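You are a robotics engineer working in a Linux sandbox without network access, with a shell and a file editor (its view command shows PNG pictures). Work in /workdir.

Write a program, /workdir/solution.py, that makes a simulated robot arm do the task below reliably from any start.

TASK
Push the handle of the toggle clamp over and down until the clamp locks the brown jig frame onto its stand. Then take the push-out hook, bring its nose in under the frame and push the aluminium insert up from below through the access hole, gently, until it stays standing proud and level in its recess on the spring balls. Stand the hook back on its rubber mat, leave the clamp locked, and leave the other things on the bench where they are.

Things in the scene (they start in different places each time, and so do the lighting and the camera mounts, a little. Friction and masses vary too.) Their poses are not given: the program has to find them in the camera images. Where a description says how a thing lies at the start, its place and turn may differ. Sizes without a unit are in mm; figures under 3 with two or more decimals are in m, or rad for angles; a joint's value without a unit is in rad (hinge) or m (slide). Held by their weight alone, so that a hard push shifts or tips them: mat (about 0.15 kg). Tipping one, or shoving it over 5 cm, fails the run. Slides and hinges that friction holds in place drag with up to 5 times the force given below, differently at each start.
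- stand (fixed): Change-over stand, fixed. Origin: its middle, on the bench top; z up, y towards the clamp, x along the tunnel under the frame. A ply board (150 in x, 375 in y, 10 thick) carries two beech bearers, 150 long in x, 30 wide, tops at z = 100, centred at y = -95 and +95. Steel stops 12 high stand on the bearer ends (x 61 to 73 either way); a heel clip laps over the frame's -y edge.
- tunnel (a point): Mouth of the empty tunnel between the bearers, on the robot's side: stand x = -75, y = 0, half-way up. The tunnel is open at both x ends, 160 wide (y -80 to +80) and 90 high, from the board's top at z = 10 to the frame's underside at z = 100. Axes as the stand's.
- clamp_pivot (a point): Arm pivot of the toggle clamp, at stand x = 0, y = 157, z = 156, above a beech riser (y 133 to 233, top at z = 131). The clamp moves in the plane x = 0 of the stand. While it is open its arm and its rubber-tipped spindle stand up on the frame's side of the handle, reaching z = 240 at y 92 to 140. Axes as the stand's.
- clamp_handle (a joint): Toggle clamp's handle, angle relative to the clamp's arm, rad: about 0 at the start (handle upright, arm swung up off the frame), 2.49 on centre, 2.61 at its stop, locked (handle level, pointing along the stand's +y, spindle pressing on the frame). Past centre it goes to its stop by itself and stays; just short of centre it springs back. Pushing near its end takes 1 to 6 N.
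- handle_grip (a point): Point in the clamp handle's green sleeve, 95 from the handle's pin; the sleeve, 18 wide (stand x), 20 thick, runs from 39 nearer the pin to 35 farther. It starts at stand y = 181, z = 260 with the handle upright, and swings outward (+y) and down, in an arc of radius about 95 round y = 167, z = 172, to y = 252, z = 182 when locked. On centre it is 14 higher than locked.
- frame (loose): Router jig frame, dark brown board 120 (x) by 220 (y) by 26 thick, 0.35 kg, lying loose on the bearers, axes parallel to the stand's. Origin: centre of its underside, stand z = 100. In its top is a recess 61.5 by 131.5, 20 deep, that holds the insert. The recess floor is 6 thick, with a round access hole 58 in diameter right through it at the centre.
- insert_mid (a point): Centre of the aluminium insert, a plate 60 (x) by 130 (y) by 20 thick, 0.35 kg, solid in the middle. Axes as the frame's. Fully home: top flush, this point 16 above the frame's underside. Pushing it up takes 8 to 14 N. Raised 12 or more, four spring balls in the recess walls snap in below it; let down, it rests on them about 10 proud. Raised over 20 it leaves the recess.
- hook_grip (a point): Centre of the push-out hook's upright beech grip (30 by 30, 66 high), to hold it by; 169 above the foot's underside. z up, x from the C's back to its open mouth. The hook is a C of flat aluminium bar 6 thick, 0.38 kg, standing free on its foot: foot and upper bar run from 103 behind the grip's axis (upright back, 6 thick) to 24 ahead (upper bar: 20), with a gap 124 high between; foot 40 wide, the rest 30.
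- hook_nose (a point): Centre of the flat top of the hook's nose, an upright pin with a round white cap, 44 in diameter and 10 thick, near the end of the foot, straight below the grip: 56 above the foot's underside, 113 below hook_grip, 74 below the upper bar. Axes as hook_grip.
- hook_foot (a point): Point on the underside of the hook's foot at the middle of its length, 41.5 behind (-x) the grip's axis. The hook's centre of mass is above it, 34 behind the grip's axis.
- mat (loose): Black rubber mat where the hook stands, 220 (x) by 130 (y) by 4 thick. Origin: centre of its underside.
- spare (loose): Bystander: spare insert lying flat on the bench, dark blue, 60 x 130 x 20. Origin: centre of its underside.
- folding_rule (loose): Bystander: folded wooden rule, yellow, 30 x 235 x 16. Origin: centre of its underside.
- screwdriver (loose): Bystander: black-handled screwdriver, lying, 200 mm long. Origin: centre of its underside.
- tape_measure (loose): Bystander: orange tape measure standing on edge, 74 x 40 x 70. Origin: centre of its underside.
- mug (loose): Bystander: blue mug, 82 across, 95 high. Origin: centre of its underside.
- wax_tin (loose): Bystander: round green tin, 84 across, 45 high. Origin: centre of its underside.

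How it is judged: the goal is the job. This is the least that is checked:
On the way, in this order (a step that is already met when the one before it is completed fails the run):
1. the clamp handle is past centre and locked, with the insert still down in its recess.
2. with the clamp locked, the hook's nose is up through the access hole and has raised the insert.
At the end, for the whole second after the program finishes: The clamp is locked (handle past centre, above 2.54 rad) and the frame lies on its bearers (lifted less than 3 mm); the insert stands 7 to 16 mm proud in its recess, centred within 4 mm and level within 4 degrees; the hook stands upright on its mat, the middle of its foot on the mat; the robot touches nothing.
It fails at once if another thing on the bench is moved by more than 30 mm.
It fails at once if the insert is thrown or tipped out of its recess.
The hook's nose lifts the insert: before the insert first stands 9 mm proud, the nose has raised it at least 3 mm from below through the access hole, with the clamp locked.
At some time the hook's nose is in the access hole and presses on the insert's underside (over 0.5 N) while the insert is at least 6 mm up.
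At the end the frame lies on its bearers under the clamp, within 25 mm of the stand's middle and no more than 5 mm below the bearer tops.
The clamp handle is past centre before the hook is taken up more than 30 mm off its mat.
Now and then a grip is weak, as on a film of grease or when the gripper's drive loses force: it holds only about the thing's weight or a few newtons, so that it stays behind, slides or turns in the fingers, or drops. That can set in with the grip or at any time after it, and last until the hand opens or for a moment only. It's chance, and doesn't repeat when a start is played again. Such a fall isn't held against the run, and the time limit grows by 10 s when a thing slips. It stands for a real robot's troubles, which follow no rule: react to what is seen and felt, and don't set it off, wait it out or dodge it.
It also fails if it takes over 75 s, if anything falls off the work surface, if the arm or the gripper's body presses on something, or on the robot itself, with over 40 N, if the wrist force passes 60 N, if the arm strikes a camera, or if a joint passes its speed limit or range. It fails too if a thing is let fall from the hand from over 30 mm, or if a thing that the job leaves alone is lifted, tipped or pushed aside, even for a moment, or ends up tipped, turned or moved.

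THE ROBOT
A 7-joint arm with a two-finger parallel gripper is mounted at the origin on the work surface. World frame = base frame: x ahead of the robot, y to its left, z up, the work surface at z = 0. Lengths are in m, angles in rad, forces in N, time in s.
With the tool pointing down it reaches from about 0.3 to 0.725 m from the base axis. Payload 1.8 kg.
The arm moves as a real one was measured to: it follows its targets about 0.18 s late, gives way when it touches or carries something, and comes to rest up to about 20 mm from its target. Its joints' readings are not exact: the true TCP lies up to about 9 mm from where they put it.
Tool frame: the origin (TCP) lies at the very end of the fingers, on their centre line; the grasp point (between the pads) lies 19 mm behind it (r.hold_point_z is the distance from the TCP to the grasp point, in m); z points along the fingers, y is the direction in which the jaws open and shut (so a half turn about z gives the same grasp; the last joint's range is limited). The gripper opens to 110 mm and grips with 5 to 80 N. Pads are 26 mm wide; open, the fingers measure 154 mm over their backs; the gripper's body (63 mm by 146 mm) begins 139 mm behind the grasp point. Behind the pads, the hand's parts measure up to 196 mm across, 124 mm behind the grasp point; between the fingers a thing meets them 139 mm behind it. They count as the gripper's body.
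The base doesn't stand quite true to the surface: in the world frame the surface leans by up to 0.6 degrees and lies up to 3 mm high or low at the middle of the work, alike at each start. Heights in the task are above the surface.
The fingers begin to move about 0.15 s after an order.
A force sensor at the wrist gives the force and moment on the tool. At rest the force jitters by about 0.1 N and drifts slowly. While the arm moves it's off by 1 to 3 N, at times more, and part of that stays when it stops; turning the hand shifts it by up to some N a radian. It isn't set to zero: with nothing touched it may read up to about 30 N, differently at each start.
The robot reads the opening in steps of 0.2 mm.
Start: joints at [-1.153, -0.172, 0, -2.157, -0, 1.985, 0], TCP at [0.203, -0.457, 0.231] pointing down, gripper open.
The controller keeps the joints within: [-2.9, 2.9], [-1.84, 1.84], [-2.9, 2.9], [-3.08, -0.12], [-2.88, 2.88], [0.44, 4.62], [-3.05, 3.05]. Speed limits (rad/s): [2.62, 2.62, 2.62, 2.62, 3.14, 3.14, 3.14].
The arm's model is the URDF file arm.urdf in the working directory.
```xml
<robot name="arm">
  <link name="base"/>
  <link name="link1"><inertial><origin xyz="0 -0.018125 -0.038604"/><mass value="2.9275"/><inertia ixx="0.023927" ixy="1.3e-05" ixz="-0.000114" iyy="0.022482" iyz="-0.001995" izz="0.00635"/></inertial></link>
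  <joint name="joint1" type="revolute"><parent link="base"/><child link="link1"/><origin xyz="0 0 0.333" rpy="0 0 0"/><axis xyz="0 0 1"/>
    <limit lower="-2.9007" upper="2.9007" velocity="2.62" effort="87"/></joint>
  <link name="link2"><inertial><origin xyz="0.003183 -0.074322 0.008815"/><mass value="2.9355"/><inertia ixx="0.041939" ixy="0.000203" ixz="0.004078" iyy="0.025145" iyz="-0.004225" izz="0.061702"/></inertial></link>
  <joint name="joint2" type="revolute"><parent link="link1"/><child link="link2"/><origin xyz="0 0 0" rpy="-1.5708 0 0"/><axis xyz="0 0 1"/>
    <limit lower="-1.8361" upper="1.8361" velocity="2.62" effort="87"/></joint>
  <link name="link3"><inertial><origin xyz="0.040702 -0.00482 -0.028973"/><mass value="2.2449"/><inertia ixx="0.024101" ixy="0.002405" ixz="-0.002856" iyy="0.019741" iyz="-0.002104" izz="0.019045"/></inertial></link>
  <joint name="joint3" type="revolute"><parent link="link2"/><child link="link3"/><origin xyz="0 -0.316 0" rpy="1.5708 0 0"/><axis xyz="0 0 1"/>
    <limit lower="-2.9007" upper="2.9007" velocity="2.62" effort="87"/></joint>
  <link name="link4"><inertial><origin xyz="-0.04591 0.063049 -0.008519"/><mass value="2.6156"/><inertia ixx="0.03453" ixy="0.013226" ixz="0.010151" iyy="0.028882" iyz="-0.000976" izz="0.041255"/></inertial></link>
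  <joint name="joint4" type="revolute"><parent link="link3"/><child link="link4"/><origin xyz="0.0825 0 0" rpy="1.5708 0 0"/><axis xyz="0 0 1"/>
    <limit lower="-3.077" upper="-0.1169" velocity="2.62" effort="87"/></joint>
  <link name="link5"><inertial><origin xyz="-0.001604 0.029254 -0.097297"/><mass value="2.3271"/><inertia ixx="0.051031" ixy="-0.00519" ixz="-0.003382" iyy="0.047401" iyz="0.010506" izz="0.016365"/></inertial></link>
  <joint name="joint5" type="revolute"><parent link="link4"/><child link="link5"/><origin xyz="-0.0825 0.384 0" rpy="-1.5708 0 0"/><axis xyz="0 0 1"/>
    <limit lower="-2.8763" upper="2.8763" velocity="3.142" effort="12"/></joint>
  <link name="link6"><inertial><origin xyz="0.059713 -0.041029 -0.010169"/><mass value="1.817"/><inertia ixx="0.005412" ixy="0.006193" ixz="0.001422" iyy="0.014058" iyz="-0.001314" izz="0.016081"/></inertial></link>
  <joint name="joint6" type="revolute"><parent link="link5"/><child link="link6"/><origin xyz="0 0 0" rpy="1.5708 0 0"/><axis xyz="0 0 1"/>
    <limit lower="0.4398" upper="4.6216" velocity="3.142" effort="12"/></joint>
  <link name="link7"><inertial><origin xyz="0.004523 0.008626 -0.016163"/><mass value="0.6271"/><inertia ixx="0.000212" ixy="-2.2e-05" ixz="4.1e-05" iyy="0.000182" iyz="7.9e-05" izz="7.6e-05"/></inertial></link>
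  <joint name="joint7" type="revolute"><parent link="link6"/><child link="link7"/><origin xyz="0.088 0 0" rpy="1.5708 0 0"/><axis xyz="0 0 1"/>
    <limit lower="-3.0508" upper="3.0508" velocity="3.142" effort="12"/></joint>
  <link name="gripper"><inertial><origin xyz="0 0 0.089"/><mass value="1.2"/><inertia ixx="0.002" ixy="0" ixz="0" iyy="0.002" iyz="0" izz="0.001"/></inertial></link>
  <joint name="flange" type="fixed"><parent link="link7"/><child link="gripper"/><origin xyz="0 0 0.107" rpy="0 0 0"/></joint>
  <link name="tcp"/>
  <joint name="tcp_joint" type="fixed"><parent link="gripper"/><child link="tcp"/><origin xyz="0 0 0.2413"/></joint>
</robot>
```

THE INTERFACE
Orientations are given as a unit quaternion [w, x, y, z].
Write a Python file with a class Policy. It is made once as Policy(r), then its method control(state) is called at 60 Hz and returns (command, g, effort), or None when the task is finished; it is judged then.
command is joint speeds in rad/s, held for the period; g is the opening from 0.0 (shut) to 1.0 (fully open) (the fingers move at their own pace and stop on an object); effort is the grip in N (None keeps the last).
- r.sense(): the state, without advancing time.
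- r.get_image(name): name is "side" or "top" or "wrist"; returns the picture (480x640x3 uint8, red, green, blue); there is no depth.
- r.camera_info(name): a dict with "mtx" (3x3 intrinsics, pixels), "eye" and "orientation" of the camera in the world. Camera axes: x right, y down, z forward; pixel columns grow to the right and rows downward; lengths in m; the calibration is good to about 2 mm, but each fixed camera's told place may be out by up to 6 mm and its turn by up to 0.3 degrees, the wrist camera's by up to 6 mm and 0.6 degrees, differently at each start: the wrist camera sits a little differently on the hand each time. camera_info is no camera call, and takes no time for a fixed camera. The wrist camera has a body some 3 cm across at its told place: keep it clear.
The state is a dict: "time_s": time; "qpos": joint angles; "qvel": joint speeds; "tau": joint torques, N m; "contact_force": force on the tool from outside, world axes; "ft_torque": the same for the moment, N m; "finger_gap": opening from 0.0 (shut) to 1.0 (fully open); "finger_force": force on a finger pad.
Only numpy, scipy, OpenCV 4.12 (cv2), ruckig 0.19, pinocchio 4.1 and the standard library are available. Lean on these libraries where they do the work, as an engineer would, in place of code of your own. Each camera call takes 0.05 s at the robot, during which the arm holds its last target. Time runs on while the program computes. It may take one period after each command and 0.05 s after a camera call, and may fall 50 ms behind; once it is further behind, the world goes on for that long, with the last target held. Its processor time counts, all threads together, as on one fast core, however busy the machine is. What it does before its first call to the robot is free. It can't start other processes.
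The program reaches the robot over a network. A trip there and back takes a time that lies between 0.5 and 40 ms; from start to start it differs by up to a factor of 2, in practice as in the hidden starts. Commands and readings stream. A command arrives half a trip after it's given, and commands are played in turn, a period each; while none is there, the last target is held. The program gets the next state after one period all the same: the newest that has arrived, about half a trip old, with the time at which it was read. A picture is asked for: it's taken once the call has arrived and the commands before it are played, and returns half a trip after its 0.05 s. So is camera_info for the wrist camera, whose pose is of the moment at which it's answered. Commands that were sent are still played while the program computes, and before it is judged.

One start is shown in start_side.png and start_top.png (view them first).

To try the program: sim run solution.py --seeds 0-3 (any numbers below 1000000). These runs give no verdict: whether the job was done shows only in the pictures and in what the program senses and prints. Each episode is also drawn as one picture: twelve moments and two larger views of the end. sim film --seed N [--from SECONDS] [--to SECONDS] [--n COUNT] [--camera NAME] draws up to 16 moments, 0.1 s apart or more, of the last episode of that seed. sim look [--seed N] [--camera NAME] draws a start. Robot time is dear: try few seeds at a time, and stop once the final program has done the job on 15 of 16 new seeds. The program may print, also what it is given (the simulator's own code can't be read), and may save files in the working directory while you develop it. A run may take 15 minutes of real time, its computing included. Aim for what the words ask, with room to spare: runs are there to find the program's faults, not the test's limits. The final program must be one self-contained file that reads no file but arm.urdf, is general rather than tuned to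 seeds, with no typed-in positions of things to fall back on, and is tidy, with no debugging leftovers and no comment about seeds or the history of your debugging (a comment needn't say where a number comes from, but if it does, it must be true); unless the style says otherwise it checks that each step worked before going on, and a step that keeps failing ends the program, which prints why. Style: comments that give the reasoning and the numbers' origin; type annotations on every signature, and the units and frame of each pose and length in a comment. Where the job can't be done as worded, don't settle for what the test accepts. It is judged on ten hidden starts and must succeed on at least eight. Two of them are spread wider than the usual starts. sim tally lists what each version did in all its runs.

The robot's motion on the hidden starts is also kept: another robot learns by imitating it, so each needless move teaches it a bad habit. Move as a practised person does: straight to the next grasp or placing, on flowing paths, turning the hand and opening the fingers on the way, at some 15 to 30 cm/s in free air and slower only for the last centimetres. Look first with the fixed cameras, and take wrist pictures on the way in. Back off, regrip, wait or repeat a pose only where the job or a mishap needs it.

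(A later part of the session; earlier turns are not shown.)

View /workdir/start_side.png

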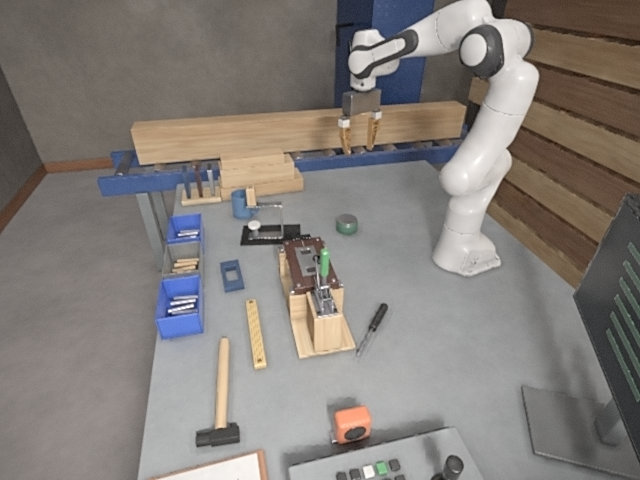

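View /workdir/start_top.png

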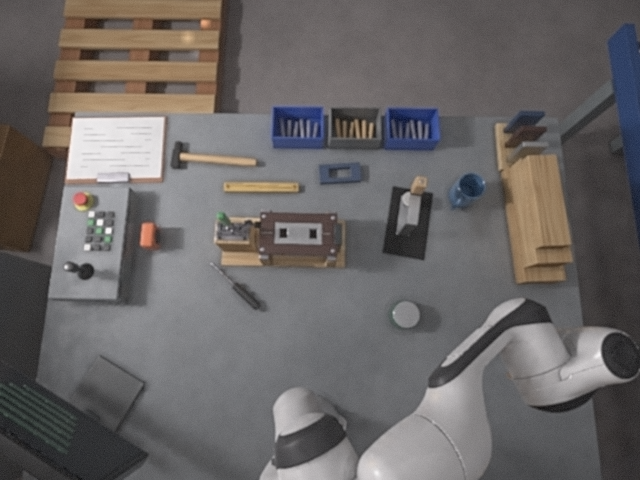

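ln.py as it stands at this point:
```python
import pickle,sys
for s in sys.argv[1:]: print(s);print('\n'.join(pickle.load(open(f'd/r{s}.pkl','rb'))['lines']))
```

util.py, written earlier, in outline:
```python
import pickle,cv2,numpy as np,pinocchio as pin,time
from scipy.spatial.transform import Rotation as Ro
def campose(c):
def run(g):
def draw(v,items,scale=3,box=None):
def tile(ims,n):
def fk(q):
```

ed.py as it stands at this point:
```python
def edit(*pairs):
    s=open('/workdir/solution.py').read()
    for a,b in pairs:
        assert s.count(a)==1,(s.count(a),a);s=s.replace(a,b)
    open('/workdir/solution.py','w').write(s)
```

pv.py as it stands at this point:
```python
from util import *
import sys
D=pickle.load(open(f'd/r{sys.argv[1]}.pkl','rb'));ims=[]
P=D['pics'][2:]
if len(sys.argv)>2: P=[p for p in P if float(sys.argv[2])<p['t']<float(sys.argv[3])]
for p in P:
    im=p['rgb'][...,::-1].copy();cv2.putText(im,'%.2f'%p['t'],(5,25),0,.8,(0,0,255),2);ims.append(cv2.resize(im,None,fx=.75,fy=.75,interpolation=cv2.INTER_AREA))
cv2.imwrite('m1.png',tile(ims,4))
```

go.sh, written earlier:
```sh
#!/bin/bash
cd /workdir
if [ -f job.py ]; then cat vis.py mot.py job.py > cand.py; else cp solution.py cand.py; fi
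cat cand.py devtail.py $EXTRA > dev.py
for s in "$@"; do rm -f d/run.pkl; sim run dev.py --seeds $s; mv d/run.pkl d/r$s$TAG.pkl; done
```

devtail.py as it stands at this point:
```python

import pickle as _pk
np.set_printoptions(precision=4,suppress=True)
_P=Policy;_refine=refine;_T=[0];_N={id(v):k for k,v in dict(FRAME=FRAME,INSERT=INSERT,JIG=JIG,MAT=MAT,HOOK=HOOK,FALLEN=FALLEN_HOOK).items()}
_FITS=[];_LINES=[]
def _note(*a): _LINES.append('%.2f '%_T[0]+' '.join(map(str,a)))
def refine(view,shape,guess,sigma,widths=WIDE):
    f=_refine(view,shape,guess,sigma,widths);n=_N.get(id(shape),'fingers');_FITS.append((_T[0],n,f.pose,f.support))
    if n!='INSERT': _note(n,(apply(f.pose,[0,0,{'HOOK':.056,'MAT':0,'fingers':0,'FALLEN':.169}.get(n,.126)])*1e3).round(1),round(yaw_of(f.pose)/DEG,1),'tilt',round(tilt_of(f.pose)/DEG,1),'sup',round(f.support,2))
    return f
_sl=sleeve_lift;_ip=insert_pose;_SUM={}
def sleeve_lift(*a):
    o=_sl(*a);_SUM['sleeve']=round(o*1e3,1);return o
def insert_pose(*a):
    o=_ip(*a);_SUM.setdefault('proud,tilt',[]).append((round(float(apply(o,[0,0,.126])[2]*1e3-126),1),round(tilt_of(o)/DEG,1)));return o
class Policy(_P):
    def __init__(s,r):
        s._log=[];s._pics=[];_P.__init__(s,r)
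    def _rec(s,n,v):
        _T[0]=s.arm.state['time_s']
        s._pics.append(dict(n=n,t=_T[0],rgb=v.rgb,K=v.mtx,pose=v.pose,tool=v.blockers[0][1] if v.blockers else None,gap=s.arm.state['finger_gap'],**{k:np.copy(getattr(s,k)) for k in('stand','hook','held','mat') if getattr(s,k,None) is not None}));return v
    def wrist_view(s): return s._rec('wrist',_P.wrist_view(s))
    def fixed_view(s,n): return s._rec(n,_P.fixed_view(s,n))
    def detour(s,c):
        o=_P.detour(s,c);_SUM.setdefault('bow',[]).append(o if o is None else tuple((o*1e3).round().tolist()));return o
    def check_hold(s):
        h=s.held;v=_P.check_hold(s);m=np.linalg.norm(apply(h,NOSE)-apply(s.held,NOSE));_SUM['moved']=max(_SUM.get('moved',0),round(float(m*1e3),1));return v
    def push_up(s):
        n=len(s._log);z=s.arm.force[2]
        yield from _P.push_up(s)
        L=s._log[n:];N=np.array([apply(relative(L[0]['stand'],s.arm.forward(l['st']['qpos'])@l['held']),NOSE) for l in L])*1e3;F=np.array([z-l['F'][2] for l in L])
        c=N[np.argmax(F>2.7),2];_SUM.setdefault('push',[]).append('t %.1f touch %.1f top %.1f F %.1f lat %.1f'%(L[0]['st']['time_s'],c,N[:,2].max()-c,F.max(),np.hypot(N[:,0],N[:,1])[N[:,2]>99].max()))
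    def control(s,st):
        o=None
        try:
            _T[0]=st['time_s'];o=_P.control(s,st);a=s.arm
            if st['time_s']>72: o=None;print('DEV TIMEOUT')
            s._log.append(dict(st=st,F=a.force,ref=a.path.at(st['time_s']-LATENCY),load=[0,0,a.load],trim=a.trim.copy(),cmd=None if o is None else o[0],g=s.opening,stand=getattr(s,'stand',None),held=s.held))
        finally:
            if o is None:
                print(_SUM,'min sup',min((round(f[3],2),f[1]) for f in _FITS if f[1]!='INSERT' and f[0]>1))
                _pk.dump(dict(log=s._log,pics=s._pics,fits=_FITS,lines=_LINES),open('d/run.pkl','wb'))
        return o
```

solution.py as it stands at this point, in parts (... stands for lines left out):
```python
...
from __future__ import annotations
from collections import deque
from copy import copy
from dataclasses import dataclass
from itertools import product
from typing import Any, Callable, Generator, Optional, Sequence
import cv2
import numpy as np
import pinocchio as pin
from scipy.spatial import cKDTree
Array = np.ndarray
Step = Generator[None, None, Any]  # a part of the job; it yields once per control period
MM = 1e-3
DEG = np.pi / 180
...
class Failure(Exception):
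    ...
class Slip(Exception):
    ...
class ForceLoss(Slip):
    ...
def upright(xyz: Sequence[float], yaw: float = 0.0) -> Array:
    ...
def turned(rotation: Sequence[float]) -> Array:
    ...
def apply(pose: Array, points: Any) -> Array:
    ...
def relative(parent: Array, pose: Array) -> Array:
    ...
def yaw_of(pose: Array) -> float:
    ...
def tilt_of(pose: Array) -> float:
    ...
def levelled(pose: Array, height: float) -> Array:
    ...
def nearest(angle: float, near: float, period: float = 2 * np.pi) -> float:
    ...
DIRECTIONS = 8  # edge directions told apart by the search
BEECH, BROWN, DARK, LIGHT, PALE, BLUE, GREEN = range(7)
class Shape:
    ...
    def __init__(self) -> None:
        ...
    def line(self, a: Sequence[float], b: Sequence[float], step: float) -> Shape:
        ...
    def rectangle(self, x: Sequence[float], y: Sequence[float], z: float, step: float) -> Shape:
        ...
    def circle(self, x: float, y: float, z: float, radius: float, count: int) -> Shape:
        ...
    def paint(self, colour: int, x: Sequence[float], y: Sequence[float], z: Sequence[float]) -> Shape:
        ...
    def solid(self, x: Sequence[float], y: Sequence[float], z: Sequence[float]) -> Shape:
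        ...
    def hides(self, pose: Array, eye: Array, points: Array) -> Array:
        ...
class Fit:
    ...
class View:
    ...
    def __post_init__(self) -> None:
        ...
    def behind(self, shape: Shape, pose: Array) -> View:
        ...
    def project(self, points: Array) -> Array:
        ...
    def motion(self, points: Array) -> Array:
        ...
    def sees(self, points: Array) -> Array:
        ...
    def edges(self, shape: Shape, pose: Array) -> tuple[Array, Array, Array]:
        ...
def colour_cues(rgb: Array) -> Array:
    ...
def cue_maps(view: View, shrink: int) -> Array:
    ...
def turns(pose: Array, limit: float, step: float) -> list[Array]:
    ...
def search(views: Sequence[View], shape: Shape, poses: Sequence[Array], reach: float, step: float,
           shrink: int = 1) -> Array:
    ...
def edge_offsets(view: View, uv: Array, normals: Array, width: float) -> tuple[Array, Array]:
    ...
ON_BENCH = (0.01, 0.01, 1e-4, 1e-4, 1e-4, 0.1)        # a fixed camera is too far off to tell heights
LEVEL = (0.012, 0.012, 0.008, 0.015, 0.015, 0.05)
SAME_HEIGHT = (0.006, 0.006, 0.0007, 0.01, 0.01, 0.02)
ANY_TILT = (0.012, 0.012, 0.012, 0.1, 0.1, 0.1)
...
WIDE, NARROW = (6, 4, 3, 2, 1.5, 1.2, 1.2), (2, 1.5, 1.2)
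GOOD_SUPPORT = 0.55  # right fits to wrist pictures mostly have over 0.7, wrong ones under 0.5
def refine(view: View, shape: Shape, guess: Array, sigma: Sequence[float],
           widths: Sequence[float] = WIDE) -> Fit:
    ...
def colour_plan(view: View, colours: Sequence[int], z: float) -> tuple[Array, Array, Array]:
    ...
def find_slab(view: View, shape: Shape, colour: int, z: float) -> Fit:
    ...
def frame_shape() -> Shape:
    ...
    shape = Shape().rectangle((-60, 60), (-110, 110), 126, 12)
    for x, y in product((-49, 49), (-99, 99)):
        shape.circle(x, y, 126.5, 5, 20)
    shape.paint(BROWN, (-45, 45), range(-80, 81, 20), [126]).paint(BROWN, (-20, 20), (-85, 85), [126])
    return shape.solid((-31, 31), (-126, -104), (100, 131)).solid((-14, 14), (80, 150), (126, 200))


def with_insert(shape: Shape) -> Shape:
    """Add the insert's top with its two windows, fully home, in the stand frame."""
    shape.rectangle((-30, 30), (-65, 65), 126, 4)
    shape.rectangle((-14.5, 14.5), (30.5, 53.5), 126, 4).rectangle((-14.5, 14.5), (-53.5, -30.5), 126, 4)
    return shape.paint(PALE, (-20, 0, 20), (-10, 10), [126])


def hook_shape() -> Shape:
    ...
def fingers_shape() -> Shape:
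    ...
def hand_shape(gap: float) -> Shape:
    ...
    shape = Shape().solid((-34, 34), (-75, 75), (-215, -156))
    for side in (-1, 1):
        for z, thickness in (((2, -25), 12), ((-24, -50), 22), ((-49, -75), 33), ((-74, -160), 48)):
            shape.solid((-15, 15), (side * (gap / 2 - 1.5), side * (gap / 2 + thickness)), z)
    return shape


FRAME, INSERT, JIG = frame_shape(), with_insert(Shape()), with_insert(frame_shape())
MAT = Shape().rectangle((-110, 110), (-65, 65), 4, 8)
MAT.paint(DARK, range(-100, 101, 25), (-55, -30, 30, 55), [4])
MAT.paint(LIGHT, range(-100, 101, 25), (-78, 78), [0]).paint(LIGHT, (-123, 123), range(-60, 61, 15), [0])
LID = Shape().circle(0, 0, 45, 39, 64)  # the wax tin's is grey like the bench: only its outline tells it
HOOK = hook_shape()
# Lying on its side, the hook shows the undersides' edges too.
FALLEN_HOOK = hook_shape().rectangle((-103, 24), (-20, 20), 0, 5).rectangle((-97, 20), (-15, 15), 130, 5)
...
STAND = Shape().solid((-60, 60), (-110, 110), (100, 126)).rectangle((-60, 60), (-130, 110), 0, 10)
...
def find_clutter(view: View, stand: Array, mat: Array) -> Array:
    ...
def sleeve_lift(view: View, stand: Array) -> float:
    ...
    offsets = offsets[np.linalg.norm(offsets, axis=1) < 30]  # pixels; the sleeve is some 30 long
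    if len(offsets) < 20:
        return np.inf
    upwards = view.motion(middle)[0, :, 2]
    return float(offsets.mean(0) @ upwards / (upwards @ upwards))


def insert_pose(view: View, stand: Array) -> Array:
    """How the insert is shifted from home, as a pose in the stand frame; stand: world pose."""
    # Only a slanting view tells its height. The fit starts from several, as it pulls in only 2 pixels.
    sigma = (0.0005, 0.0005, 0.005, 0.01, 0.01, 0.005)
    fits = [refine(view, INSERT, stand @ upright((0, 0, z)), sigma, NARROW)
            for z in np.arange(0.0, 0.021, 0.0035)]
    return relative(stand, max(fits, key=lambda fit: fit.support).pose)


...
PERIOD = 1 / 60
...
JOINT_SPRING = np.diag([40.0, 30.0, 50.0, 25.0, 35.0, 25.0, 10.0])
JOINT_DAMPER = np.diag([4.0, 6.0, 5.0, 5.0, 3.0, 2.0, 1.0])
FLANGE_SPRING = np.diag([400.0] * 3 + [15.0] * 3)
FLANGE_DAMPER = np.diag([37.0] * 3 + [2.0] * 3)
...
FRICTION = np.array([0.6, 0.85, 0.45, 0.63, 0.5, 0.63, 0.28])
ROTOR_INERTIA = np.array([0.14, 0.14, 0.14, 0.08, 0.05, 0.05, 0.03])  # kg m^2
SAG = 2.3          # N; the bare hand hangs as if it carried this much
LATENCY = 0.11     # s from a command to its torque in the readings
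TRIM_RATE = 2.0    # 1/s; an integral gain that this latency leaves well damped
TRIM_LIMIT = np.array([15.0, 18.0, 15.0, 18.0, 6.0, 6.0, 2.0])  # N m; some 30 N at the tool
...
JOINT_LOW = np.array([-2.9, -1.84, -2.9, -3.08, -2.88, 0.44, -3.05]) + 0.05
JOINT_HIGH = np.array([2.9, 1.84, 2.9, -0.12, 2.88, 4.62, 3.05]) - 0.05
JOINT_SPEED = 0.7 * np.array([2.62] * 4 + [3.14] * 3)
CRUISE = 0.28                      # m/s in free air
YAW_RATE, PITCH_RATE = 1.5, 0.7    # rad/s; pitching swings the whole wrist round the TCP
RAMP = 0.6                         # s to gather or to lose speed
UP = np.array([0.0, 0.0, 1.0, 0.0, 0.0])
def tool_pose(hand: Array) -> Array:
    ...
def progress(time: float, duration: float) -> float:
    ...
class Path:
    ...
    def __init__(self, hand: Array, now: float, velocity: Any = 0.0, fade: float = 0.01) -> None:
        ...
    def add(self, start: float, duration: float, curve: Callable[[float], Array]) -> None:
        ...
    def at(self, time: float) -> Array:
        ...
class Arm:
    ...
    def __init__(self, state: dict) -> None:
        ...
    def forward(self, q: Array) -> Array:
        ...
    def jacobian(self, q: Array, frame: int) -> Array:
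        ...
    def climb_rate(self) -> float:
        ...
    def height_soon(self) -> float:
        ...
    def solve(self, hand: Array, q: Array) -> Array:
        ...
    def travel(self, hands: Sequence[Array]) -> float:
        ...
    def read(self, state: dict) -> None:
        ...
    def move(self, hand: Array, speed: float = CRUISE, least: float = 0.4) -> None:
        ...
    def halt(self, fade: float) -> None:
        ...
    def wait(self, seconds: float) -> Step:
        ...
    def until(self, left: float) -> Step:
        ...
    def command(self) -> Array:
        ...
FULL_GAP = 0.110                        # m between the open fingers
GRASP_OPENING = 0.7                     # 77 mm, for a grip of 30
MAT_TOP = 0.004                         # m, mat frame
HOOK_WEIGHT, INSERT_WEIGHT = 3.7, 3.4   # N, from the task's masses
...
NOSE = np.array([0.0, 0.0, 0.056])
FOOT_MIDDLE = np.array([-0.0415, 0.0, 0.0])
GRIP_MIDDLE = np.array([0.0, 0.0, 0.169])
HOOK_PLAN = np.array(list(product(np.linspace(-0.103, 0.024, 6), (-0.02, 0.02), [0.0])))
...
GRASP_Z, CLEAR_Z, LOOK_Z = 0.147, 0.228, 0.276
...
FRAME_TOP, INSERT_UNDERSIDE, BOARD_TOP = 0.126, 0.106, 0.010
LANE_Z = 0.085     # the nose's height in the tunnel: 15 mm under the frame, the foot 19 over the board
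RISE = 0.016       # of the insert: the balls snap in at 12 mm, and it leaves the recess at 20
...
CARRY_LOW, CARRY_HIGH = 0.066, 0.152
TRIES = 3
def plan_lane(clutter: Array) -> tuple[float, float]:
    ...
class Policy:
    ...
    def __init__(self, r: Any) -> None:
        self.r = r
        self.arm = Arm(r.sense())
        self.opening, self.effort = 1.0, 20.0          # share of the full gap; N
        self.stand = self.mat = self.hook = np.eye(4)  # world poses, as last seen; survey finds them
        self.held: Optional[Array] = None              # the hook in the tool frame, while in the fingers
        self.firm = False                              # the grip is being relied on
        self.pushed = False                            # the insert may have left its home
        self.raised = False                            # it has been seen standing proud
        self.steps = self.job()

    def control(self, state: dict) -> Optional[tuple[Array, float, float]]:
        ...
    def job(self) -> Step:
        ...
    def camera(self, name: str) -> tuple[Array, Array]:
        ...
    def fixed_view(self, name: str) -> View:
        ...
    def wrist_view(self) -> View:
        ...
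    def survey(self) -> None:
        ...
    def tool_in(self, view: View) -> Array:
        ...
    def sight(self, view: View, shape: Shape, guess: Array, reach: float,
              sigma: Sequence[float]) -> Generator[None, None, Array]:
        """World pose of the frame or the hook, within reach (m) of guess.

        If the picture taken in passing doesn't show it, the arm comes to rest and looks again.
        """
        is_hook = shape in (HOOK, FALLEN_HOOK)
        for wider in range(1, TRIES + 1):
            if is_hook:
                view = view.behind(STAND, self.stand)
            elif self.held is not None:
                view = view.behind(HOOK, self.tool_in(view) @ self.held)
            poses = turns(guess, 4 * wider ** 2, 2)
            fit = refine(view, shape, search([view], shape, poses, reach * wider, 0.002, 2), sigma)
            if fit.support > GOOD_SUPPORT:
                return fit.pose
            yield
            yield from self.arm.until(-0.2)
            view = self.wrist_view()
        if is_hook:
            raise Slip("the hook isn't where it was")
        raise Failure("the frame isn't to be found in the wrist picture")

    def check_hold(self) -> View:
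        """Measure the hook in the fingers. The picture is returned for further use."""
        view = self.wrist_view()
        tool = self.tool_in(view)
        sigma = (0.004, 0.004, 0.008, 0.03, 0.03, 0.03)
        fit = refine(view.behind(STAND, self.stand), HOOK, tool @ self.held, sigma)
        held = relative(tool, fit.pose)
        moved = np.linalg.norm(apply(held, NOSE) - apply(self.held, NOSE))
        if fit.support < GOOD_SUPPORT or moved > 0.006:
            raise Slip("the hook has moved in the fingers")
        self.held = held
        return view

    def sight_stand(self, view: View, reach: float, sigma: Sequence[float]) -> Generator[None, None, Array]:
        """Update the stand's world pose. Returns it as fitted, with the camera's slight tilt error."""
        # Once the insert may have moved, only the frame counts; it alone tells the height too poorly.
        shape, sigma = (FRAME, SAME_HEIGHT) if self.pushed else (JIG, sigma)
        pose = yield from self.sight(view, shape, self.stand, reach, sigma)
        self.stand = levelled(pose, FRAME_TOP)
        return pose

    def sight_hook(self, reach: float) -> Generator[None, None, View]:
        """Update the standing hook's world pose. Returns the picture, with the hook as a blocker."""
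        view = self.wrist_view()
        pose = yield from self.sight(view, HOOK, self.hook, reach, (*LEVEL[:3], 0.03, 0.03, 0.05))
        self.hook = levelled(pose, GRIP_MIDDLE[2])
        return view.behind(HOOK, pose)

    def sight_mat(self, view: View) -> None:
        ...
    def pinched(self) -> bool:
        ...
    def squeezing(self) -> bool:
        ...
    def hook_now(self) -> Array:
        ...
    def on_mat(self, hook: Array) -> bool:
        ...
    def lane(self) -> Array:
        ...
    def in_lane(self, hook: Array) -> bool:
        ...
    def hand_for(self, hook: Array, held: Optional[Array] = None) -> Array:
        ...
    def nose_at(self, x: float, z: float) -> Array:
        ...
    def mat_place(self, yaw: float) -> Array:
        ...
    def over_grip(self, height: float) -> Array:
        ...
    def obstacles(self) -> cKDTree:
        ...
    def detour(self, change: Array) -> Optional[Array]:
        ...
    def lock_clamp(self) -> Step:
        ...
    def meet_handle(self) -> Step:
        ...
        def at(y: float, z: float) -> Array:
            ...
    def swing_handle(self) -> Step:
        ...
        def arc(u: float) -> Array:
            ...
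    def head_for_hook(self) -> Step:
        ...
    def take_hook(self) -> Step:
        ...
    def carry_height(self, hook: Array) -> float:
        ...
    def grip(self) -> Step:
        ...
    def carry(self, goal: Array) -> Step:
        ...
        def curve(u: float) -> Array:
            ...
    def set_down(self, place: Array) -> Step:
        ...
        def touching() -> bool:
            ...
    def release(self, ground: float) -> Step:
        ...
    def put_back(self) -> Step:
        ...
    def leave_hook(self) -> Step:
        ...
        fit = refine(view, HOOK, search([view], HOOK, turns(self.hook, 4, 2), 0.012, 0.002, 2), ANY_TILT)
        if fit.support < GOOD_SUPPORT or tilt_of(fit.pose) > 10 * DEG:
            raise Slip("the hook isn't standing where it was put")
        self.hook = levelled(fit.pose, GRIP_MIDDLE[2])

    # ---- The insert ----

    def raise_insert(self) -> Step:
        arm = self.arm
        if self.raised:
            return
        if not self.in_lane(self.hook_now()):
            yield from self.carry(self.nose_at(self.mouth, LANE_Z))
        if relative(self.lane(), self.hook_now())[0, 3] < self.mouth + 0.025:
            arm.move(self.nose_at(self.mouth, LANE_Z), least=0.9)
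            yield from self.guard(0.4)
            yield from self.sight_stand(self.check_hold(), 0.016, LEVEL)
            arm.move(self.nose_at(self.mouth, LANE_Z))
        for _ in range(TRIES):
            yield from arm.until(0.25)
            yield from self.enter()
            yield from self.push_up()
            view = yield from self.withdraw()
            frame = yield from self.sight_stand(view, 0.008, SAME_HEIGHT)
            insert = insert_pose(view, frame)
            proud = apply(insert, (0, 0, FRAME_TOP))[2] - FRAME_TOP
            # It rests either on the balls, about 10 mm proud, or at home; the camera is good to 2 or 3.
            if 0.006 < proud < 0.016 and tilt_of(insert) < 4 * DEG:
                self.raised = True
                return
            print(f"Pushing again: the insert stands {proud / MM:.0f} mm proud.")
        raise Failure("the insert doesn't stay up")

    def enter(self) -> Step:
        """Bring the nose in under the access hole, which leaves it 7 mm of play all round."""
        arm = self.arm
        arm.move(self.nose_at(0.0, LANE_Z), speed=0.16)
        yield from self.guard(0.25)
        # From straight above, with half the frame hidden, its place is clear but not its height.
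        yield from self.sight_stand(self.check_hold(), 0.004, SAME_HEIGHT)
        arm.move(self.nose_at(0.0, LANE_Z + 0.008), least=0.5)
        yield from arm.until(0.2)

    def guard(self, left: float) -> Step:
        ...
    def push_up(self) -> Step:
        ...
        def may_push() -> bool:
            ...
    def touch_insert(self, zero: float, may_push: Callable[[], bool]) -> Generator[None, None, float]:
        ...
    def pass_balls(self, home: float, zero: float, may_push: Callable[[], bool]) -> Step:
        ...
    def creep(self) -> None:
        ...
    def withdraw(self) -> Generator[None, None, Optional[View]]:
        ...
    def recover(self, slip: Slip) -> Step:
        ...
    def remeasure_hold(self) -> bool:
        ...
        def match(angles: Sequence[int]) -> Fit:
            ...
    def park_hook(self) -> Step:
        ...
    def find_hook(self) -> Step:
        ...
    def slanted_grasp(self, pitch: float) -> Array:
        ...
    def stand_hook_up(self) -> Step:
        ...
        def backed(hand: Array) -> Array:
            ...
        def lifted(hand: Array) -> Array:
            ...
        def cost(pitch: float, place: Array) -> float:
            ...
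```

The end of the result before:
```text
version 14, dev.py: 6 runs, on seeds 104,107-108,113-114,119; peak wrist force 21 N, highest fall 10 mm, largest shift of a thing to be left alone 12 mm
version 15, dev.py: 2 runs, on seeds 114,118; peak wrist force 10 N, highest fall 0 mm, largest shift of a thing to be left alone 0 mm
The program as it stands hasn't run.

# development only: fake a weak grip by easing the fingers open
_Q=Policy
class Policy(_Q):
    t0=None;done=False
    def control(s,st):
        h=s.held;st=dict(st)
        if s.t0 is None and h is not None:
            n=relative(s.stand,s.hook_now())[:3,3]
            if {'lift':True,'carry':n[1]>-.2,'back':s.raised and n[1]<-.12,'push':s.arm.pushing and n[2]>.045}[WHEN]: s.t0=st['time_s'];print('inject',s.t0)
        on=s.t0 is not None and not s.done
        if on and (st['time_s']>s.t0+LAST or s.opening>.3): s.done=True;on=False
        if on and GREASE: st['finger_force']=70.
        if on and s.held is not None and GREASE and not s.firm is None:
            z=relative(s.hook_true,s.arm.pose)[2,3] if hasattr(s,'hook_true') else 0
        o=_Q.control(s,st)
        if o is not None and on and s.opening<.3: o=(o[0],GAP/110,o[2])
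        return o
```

```bash
cd /workdir && echo "WHEN='carry';LAST=9;GREASE=True;GAP=30.5" > i1.py; EXTRA="inj.py i1.py" TAG=a ./go.sh 21;  echo "WHEN='lift';LAST=9;GREASE=True;GAP=30.5" > i1.py; EXTRA="inj.py i1.py" TAG=a ./go.sh 22; sim tally | tail -3; python3 ln.py 21a | cut -c1-120
```

```text
seed 21: ran (43.38 s, 3.02 s of it while the program computed)
  peaks (forces smoothed over 0.04 s; joint_speed as a share of its limit): {'wrist_N': 10.12, 'joint_speed': 0.43}
  printed:
    Recovering: the grip has lost its force.
    inject 13.525
    Recovering: the hook has moved in the fingers.
    Recovering: the hook isn't where it was.
    Pushing again: the insert stands 4 mm proud.
    Pushing again: the insert stands 4 mm proud.
    Pushing again: the insert stands 4 mm proud.
    Stopped: the insert doesn't stay up.
    {'sleeve': -1.6, 'moved': 2.6, 'bow': [(-45.0, 0.0), (0.0, 0.0)], 'push': ['t 28.4 touch 107.4 top 14.2 F 6.6 lat 2.5', 't 33.7 touch 117.2 top 3.2 F 3.7 lat 2.3', 't 38.5 touch 117.4 top 2.9 F 3.7 lat 2.2'], 'proud,tilt': [(3.8, 0.3), (4.1, 0.3), (3.6, 0.4)]} min sup (0.09, 'HOOK')
seed 21 drawn, picture: /workdir/pics/film_52_21.png
1 run
seed 22: ran (25.59 s, 0.71 s of it while the program computed)
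  peaks (forces smoothed over 0.04 s; joint_speed as a share of its limit): {'wrist_N': 10.08, 'joint_speed': 0.34}
  printed:
    inject 10.0667
    Recovering: the hook has moved in the fingers.
    Done: the clamp is locked, the insert stands proud, the hook is on its mat.
    {'sleeve': -0.7, 'moved': 2.4, 'bow': [(-30.0, 0.0), (-30.0, -15.0)], 'push': ['t 16.1 touch 106.5 top 14.0 F 6.7 lat 2.3'], 'proud,tilt': [(10.1, 0.5)]} min sup (0.58, 'HOOK')
seed 22 drawn, picture: /workdir/pics/film_53_22.png
1 run
version 16, dev.py: 1 runs, on seeds 21; peak wrist force 10 N, highest fall 28 mm, largest shift of a thing to be left alone 0 mm
version 17, dev.py: 1 runs, on seeds 22; peak wrist force 10 N, highest fall 0 mm, largest shift of a thing to be left alone 0 mm
The program as it stands hasn't run.
21a
0.12 JIG [601.6 -54.9 126. ] -11.8 tilt 0.0 sup 0.93
0.12 MAT [ 519.3 -360.6   -0. ] 6.9 tilt 0.0 sup 0.88
0.12 HOOK [ 461.6 -382.1   60. ] -166.2 tilt 0.0 sup 0.85
0.12 JIG [589.5 -56.6 126. ] -11.8 tilt 0.0 sup 0.84
0.12 fingers [471.9 -82.6  -0. ] -11.8 tilt 0.0 sup 0.14
0.12 fingers [ 2.2  0.8 -1.3] -0.0 tilt 0.1 sup 0.92
3.45 JIG [596.6 -68.9 129. ] -12.2 tilt 0.4 sup 0.91
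8.57 HOOK [ 452.9 -395.7   65.6] -167.9 tilt 1.4 sup 0.87
8.57 MAT [ 509.8 -376.3    4.8] 6.4 tilt 0.1 sup 0.9
9.24 HOOK [ 453.6 -394.    65. ] -167.8 tilt 1.4 sup 0.84
10.62 HOOK [ 454.5 -393.3   66.3] -167.9 tilt 1.4 sup 0.91
11.19 HOOK [ 454.4 -393.2   66.3] -167.8 tilt 1.4 sup 0.85
12.36 HOOK [ 457.3 -394.2   89.4] -168.0 tilt 1.5 sup 0.83
14.88 HOOK [491.1 -48.7 108.2] -12.6 tilt 1.8 sup 0.14
15.39 HOOK [514.2 -67.4  59.9] -13.7 tilt 0.6 sup 0.15
15.39 HOOK [ 450.8 -105.1   52. ] -12.0 tilt 23.7 sup 0.2
17.87 HOOK [497.8 -51.9  59.5] -8.7 tilt 0.3 sup 0.16
18.53 HOOK [500.8 -58.3  60.8] -2.8 tilt 0.4 sup 0.09
18.62 HOOK [503.  -64.8  59. ] -2.4 tilt 0.7 sup 0.1
21.04 HOOK [ 440.1 -117.4   66.6] -52.3 tilt 4.6 sup 0.58
21.04 FALLEN [727.9  84.8  29.7] 76.7 tilt 86.5 sup 0.53
23.91 HOOK [ 438.4 -118.    59.2] -53.0 tilt 1.4 sup 0.79
24.57 HOOK [ 438.1 -116.    57.5] -52.5 tilt 1.5 sup 0.76
25.72 HOOK [ 440.4 -114.7   86.6] -52.5 tilt 0.7 sup 0.82
26.89 HOOK [487.4 -45.9 111.6] -12.7 tilt 0.5 sup 0.82
26.89 JIG [600.2 -68.4 128. ] -11.8 tilt 0.2 sup 0.88
28.11 HOOK [589.9 -66.3  88.5] -12.0 tilt 0.9 sup 0.76
28.11 JIG [598.2 -67.8 128. ] -12.0 tilt 0.1 sup 0.73
31.48 HOOK [595.5 -67.5  94.9] -12.1 tilt 0.6 sup 0.71
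32.43 HOOK [500.2 -47.7  87.2] -11.6 tilt 0.5 sup 0.8
32.43 FRAME [600.7 -67.8 129.5] -11.3 tilt 0.1 sup 0.86
33.49 HOOK [589.9 -65.7  89.4] -11.6 tilt 0.8 sup 0.72
33.49 FRAME [599.1 -68.3 129.3] -11.6 tilt 0.1 sup 0.77
36.24 HOOK [596.1 -68.   93.8] -11.7 tilt 0.6 sup 0.71
37.21 HOOK [500.7 -49.   88.4] -11.2 tilt 0.6 sup 0.83
37.21 FRAME [600.1 -67.6 129.4] -11.2 tilt 0.1 sup 0.98
38.25 HOOK [589.8 -65.6  89. ] -11.4 tilt 0.9 sup 0.74
38.25 FRAME [599.1 -68.2 129.2] -11.6 tilt 0.1 sup 0.75
41.01 HOOK [596.2 -68.   94.5] -11.6 tilt 0.6 sup 0.75
41.98 HOOK [501.1 -49.   88. ] -11.4 tilt 0.6 sup 0.84
41.98 FRAME [600.1 -67.5 129.4] -11.2 tilt 0.1 sup 0.96
```

```bash
cd /workdir && cat > a24.py <<'EOF'
from util import *; from solution import *; import sys
D=pickle.load(open(f'd/r{sys.argv[1]}.pkl','rb'))
F=[f for f in D['fits'] if f[1]=='INSERT'];t=F[0][0];p=[p for p in D['pics'] if abs(p['t']-t)<1e-6][0]
fr=[f for f in D['fits'] if f[1]=='FRAME' and abs(f[0]-t)<1e-6][0][2]
for f in F[:7]: print(apply(relative(fr,f[2]),[0,0,.126])*1e3,f[3])
v=View(p['rgb'],p['K'],p['pose']).behind(hand_shape(p['gap']*110),p['tool']);print('cam',relative(fr,p['pose'])[:3,3],'held',np.linalg.inv(p['held'])[:3,3])
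u=v.project(apply(fr,[[0,0,.126]]))[0];box=(max(u[0]-130,0),max(u[1]-190,0),min(u[0]+130,640),u[1]+190)
cv2.imwrite('m0.png',np.hstack([draw(v,[],3,box),draw(v,[(INSERT,fr@upright((0,0,.01))),(FRAME,fr),(INSERT,max(F[:7],key=lambda f:f[3])[2])],3,box)]))
EOF
python3 a24.py 21a
```

View /workdir/m0.png

```text
[  0.1213  -0.2629 126.4348] 0.25301204819277107
[  0.6594  -0.3104 129.8275] 0.7590361445783133
[ -0.6859  -0.3422 134.3333] 0.6829268292682927
[ -0.7864  -0.3716 134.5668] 0.6585365853658537
[ -0.2793  -0.349  139.7013] 0.4024390243902439
[  0.1523  -0.2217 143.4582] 0.3170731707317073
[  0.0855  -0.3182 129.4847] 0.7228915662650602
cam [-0.1183  0.0657  0.3932] held [ 0.0001 -0.0009  0.1455]
```

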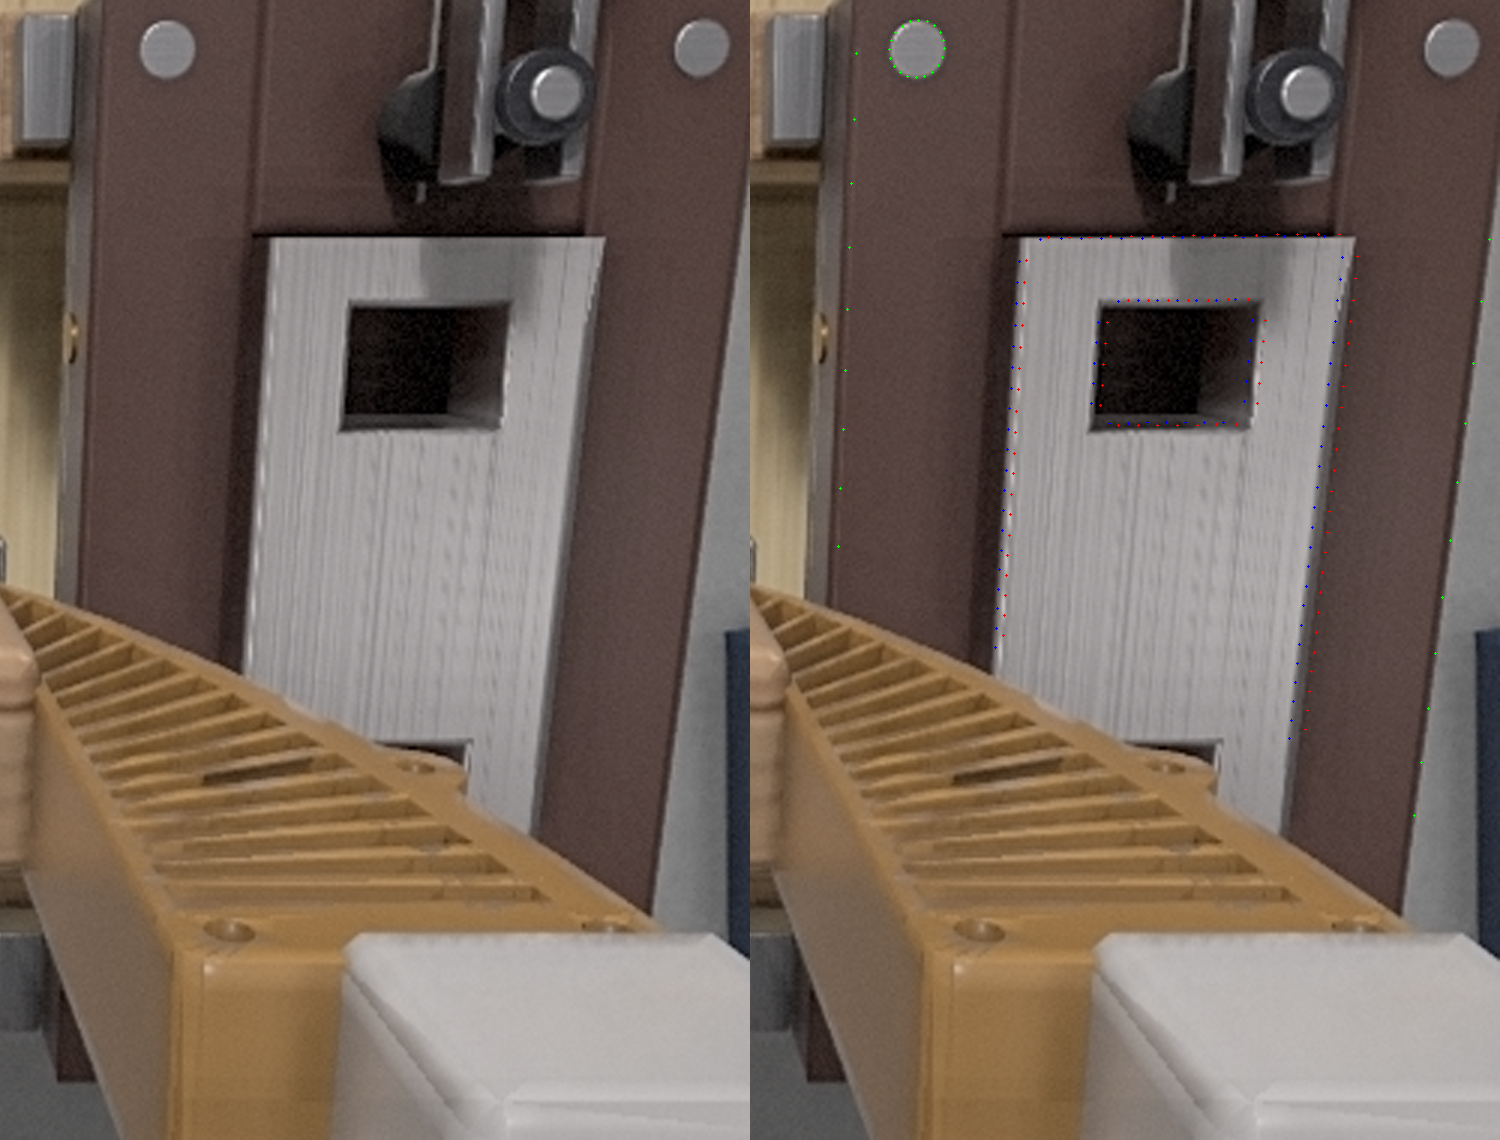

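```bash
cd /workdir && cat > a25.py <<'EOF'
from util import *; from solution import *; import glob
def mk(p): 
    v=View(p['rgb'],p['K'],p['pose']).behind(hand_shape(p['gap']*110),p['tool']);return v.behind(HOOK,p['tool']@p['held'])
pairs=[]
for fn in sorted(glob.glob('d/r*.pkl')):
    D=pickle.load(open(fn,'rb'))
    if 'fits' not in D: continue
    F=[f for f in D['fits'] if f[1]=='INSERT']
    if not F: continue
    t=F[0][0];pa=[p for p in D['pics'] if abs(p['t']-t)<1e-6][0];fa=[f for f in D['fits'] if f[1]=='FRAME' and abs(f[0]-t)<1e-6][0][2]
    J=[f for f in D['fits'] if f[1]=='JIG' and 9<f[0]<t]
    c=[]
    for f in J:
        p=[p for p in D['pics'] if abs(p['t']-f[0])<1e-6][0]
        if relative(f[2],p['tool'])[0,3]<-.08: c.append((p,f[2]))
    if not c: continue
    pb,jb=c[-1];pairs.append((fn[3:-4],mk(pb),jb,mk(pa),fa))
pickle.dump(pairs,open('d/pairs.pk','wb'))
def pr(v,f): return apply(insert_pose(v,f),(0,0,.126))[2]*1e3-126
def texture(v,pose):
    x,y=np.meshgrid(np.arange(-26,26.1,.5),np.arange(-60,60.1,1));P=apply(pose,np.stack([x,y,126+0*x],-1).reshape(-1,3)*MM)
    return cv2.remap(v.smooth[...,1],v.project(P).astype(np.float32).reshape(*x.shape,2),None,cv2.INTER_LINEAR).ravel(),v.sees(P)
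for n,vb,jb,va,fa in pairs:
    fb=refine(vb,FRAME,levelled(jb,.126),SAME_HEIGHT).pose
    out=[]
    for ref in (jb,fb):
        b,mb=texture(vb,ref);sc=[]
        zs=np.arange(-4,22,.5);m=mb&texture(va,fa)[1]&texture(va,fa@upright((0,0,.02)))[1]
        for z in zs:
            a,_=texture(va,fa@upright((0,0,z*MM)));sc.append(np.corrcoef(a[m],b[m])[0,1])
        out+=[zs[np.argmax(sc)],round(max(sc),2),round(sc[8],2)]
    print(n,'before %.1f %.1f after %.1f'%(pr(vb,jb),pr(vb,fb),pr(va,fa)),'ncc',*out,m.sum(),relative(jb,vb.pose)[:3,3],relative(fa,va.pose)[:3,3])
EOF
python3 a25.py
```

```text
104 before 0.1 -0.4 after 8.7 ncc 8.0 0.97 0.87 9.5 0.98 0.85 10140 [-0.0953 -0.072   0.418 ] [-0.0844 -0.0709  0.3962]
107 before -0.2 -0.9 after 8.1 ncc 7.5 0.97 0.9 8.5 0.97 0.89 8628 [-0.1306  0.0661  0.4233] [-0.1196  0.0662  0.3994]
108 before 0.1 -0.5 after 7.8 ncc 6.5 0.97 0.91 7.5 0.97 0.9 8828 [-0.1282  0.0703  0.4242] [-0.1153  0.0707  0.3983]
113 before 1.1 0.4 after 9.7 ncc 8.0 0.99 0.9 8.5 0.98 0.88 9516 [-0.0933 -0.0661  0.4194] [-0.0824 -0.0618  0.3964]
114 before -0.1 -0.7 after 9.6 ncc 7.5 0.99 0.87 9.0 0.99 0.83 9653 [-0.1138  0.0974  0.4239] [-0.1068  0.1006  0.4032]
118 before 0.7 1.1 after 10.5 ncc 7.5 0.98 0.84 8.0 0.98 0.83 12572 [-0.0776 -0.1135  0.4201] [-0.0653 -0.1058  0.3968]
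119 before 0.6 -0.0 after 12.0 ncc 6.5 0.95 0.86 8.5 0.96 0.83 10631 [-0.0947 -0.0756  0.4159] [-0.0792 -0.0741  0.3939]
12a before 0.1 0.2 after 9.2 ncc 7.5 0.99 0.88 9.0 0.99 0.85 8201 [-0.1265  0.0683  0.4177] [-0.1148  0.0673  0.3952]
12n before 0.1 0.2 after 9.4 ncc 8.0 0.99 0.88 9.0 0.98 0.85 8707 [-0.1259  0.0652  0.4221] [-0.1161  0.0642  0.4003]
18 before 0.7 -3.0 after 7.2 ncc 10.0 0.99 0.82 11.0 0.95 0.78 9195 [-0.124   0.0722  0.4151] [-0.1154  0.0706  0.3952]
21a before -1.4 3.2 after 3.8 ncc 6.5 0.98 0.91 8.5 0.98 0.9 8647 [-0.1318  0.0648  0.4182] [-0.1183  0.0657  0.3932]
22a before -0.0 -0.7 after 10.1 ncc 7.0 0.97 0.89 9.5 0.98 0.85 10832 [-0.0938 -0.0704  0.4203] [-0.0813 -0.0657  0.3963]
3 before -0.3 0.0 after 9.4 ncc 8.5 0.98 0.87 9.5 0.98 0.84 10380 [-0.093  -0.0688  0.4187] [-0.0804 -0.0658  0.3956]
4 before -1.5 -1.7 after 7.4 ncc 8.5 0.99 0.91 10.0 0.97 0.87 8889 [-0.1272  0.067   0.4225] [-0.1172  0.0625  0.4052]
6a before -0.5 -1.1 after 10.5 ncc 8.0 0.99 0.87 9.5 0.99 0.82 9027 [-0.1306  0.064   0.4112] [-0.1205  0.0642  0.3913]
7a before -0.4 -1.0 after 8.4 ncc 7.0 0.99 0.92 8.5 0.99 0.9 8258 [-0.1247  0.0674  0.4176] [-0.1158  0.0723  0.3946]
8a before 0.0 -0.2 after 10.4 ncc 8.5 0.97 0.86 8.5 0.94 0.83 10185 [-0.0967 -0.0713  0.4144] [-0.0827 -0.0695  0.392 ]
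```

```bash
cd /workdir && python3 - <<'EOF'
from ed import edit
s=open('solution.py').read();a=s.index('def insert_pose(');b=s.index('# ----',a)
edit((s[a:b],'''def insert_rise(before: View, after: View, stand: Array) -> Array:
    """How far (m) each half of the insert has risen between two slanting views; stand: world pose.

    Its bevelled edges look different in every light, so its brushed top is matched instead.
    """
    top = np.array(list(product(np.arange(-26, 26.1, 0.5), range(-60, 61, 3), [126]))) * MM
    rises = np.arange(-4, 22) * MM
    samples, seen = [], np.ones(len(top), bool)
    for view, lifts in ((before, np.zeros(1)), (after, rises)):
        frame = refine(view, FRAME, stand, SAME_HEIGHT).pose
        points = apply(frame, top) + lifts[:, None, None] * frame[:3, 2]
        uv = view.project(points).astype(np.float32)
        samples.append(cv2.remap(view.smooth[..., 1], uv, None, cv2.INTER_LINEAR))
        seen &= view.sees(points[0]) & view.sees(points[-1])
    # Where the hand hides one end, the halves are those of the part in view.
    halves = [seen & (side * (top[:, 1] - np.median(top[seen, 1])) > 0) for side in (-1, 1)]
    return np.array([rises[np.corrcoef(np.vstack(samples)[:, half])[0, 1:].argmax()] for half in halves])


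'''))
EOF
cat > a26.py <<'EOF'
from util import *; from solution import *
for n,vb,jb,va,fa in pickle.load(open('d/pairs.pk','rb')):
    t=time.process_time();r=insert_rise(vb,va,levelled(fa,.126));t=time.process_time()-t
    print(n,r*1e3,insert_rise(vb,va,levelled(jb,.126))*1e3,round(t,3))
EOF
python3 a26.py
```

```text
104 [9. 9.] [9. 8.] 0.044
107 [9. 8.] [9. 8.] 0.045
108 [9. 9.] [8. 8.] 0.044
113 [ 9. 10.] [9. 9.] 0.044
114 [9. 8.] [9. 8.] 0.044
118 [7. 6.] [7. 6.] 0.043
119 [8. 8.] [9. 7.] 0.043
12a [9. 9.] [9. 9.] 0.042
12n [9. 9.] [9. 9.] 0.043
18 [ 9. 10.] [ 9. 10.] 0.044
21a [9. 8.] [9. 8.] 0.044
22a [9. 9.] [9. 9.] 0.043
3 [9. 8.] [9. 8.] 0.043
4 [8. 8.] [7. 8.] 0.043
6a [8. 9.] [8. 9.] 0.042
7a [9. 9.] [9. 9.] 0.043
8a [9. 9.] [7. 7.] 0.043
```

```bash
cd /workdir && python3 - <<'EOF'
from ed import edit
s=open('solution.py').read();a=s.index('    def raise_insert(');b=s.index('    def enter(')
edit((s[a:b],'''    def raise_insert(self) -> Step:
        arm = self.arm
        if self.raised:
            return
        if not self.in_lane(self.hook_now()):
            yield from self.carry(self.nose_at(self.mouth, LANE_Z))
        if relative(self.lane(), self.hook_now())[0, 3] < self.mouth + 0.025 or self.home_view is None:
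            arm.move(self.nose_at(self.mouth, LANE_Z), least=0.9)
            yield from self.guard(0.4)
            view = self.check_hold()
            self.home_view = self.home_view or view
            yield from self.sight_stand(view, 0.016, LEVEL)
            arm.move(self.nose_at(self.mouth, LANE_Z))
        for _ in range(TRIES):
            yield from arm.until(0.25)
            yield from self.enter()
            yield from self.push_up()
            view = yield from self.withdraw()
            yield from self.sight_stand(view, 0.008, SAME_HEIGHT)
            rise = insert_rise(self.home_view, view, self.stand)
            # On the balls, about 10 mm proud, it reads 6 to 10; 4 mm between the halves is some 4 degrees.
            if rise.min() > 0.0045 and rise.max() < 0.016 and np.ptp(rise) < 0.0045:
                self.raised = True
                return
            print(f"The insert's halves stand {rise[0] / MM:.0f} and {rise[1] / MM:.0f} mm proud.")
        yield from self.put_back()
        yield from self.leave_hook()
        raise Failure("the insert doesn't stay up and level")

'''),
('''        self.pushed = False  ''','''        self.home_view: Optional[View] = None          # the insert at home, seen from the lane's mouth
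        self.pushed = False  '''),
('''            if is_hook:
                view = view.behind(STAND, self.stand)
            elif self.held is not None:
                view = view.behind(HOOK, self.tool_in(view) @ self.held)
''','''            if is_hook:
                view = view.behind(STAND, self.stand)
'''),
('''            view = self.wrist_view()
        if is_hook:''','''            view = self.wrist_view() if self.held is None else self.check_hold()
        if is_hook:'''),
('''The picture is returned for further use."""''','''Returns the picture, with the hook as a blocker."""'''),
('''        self.held = held
        return view
''','''        self.held = held
        return view.behind(HOOK, fit.pose)
'''),
('''sigma: Sequence[float]) -> Generator[None, None, Array]:
        """Update the stand's world pose. Returns it as fitted, with the camera's slight tilt error."""''','''sigma: Sequence[float]) -> Step:
        """Update the stand's world pose, looking within reach (m) of the last."""'''),
('''        self.stand = levelled(pose, FRAME_TOP)
        return pose
''','''        self.stand = levelled(pose, FRAME_TOP)
'''),
('''def with_insert(shape: Shape) -> Shape:
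    """Add the insert's top with its two windows, fully home, in the stand frame."""
    shape.rectangle(''','''def jig_shape() -> Shape:
    """The frame with the insert fully home, its two windows included, in the stand frame."""
    shape = frame_shape().rectangle('''),
('FRAME, INSERT, JIG = frame_shape(), with_insert(Shape()), with_insert(frame_shape())','FRAME, JIG = frame_shape(), jig_shape()'),
)
s=open('devtail.py').read()
s=s.replace('INSERT=INSERT,','').replace('_ip=insert_pose','_ip=insert_rise').replace('def insert_pose','def insert_rise').replace("_SUM.setdefault('proud,tilt',[]).append((round(float(apply(o,[0,0,.126])[2]*1e3-126),1),round(tilt_of(o)/DEG,1)))","_SUM.setdefault('rise',[]).append((o*1e3).round().tolist())")
open('devtail.py','w').write(s)
EOF
awk 'length>110{print FILENAME": "FNR": "length}' solution.py; python3 -m pyflakes solution.py 2>&1 | head; python3 - <<'EOF'
import re,ast
s=open('/workdir/solution.py').read();t=ast.parse(s)
names={n.name for n in ast.walk(t) if isinstance(n,(ast.FunctionDef,ast.ClassDef))}|{n.id for n in ast.walk(t) if isinstance(n,ast.Name) and isinstance(n.ctx,ast.Store)}|{n.attr for n in ast.walk(t) if isinstance(n,ast.Attribute) and isinstance(n.ctx,ast.Store)}
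print([n for n in names if len(re.findall(r'\b'+n+r'\b',s))<2])
print([n.name for n in ast.walk(t) if isinstance(n,ast.FunctionDef) and (n.returns is None or any(a.annotation is None for a in n.args.args if a.arg!='self'))])
EOF
python3 pv.py 21a 13 22
```

```bash
cd /workdir && sim film --seed 21 --from 13.4 --to 19 --n 12 --camera wrist
```

```text
['__post_init__', 'Policy']
[]
```

```text
picture: /workdir/pics/part_2_21.png
```

View /workdir/pics/part_2_21.png

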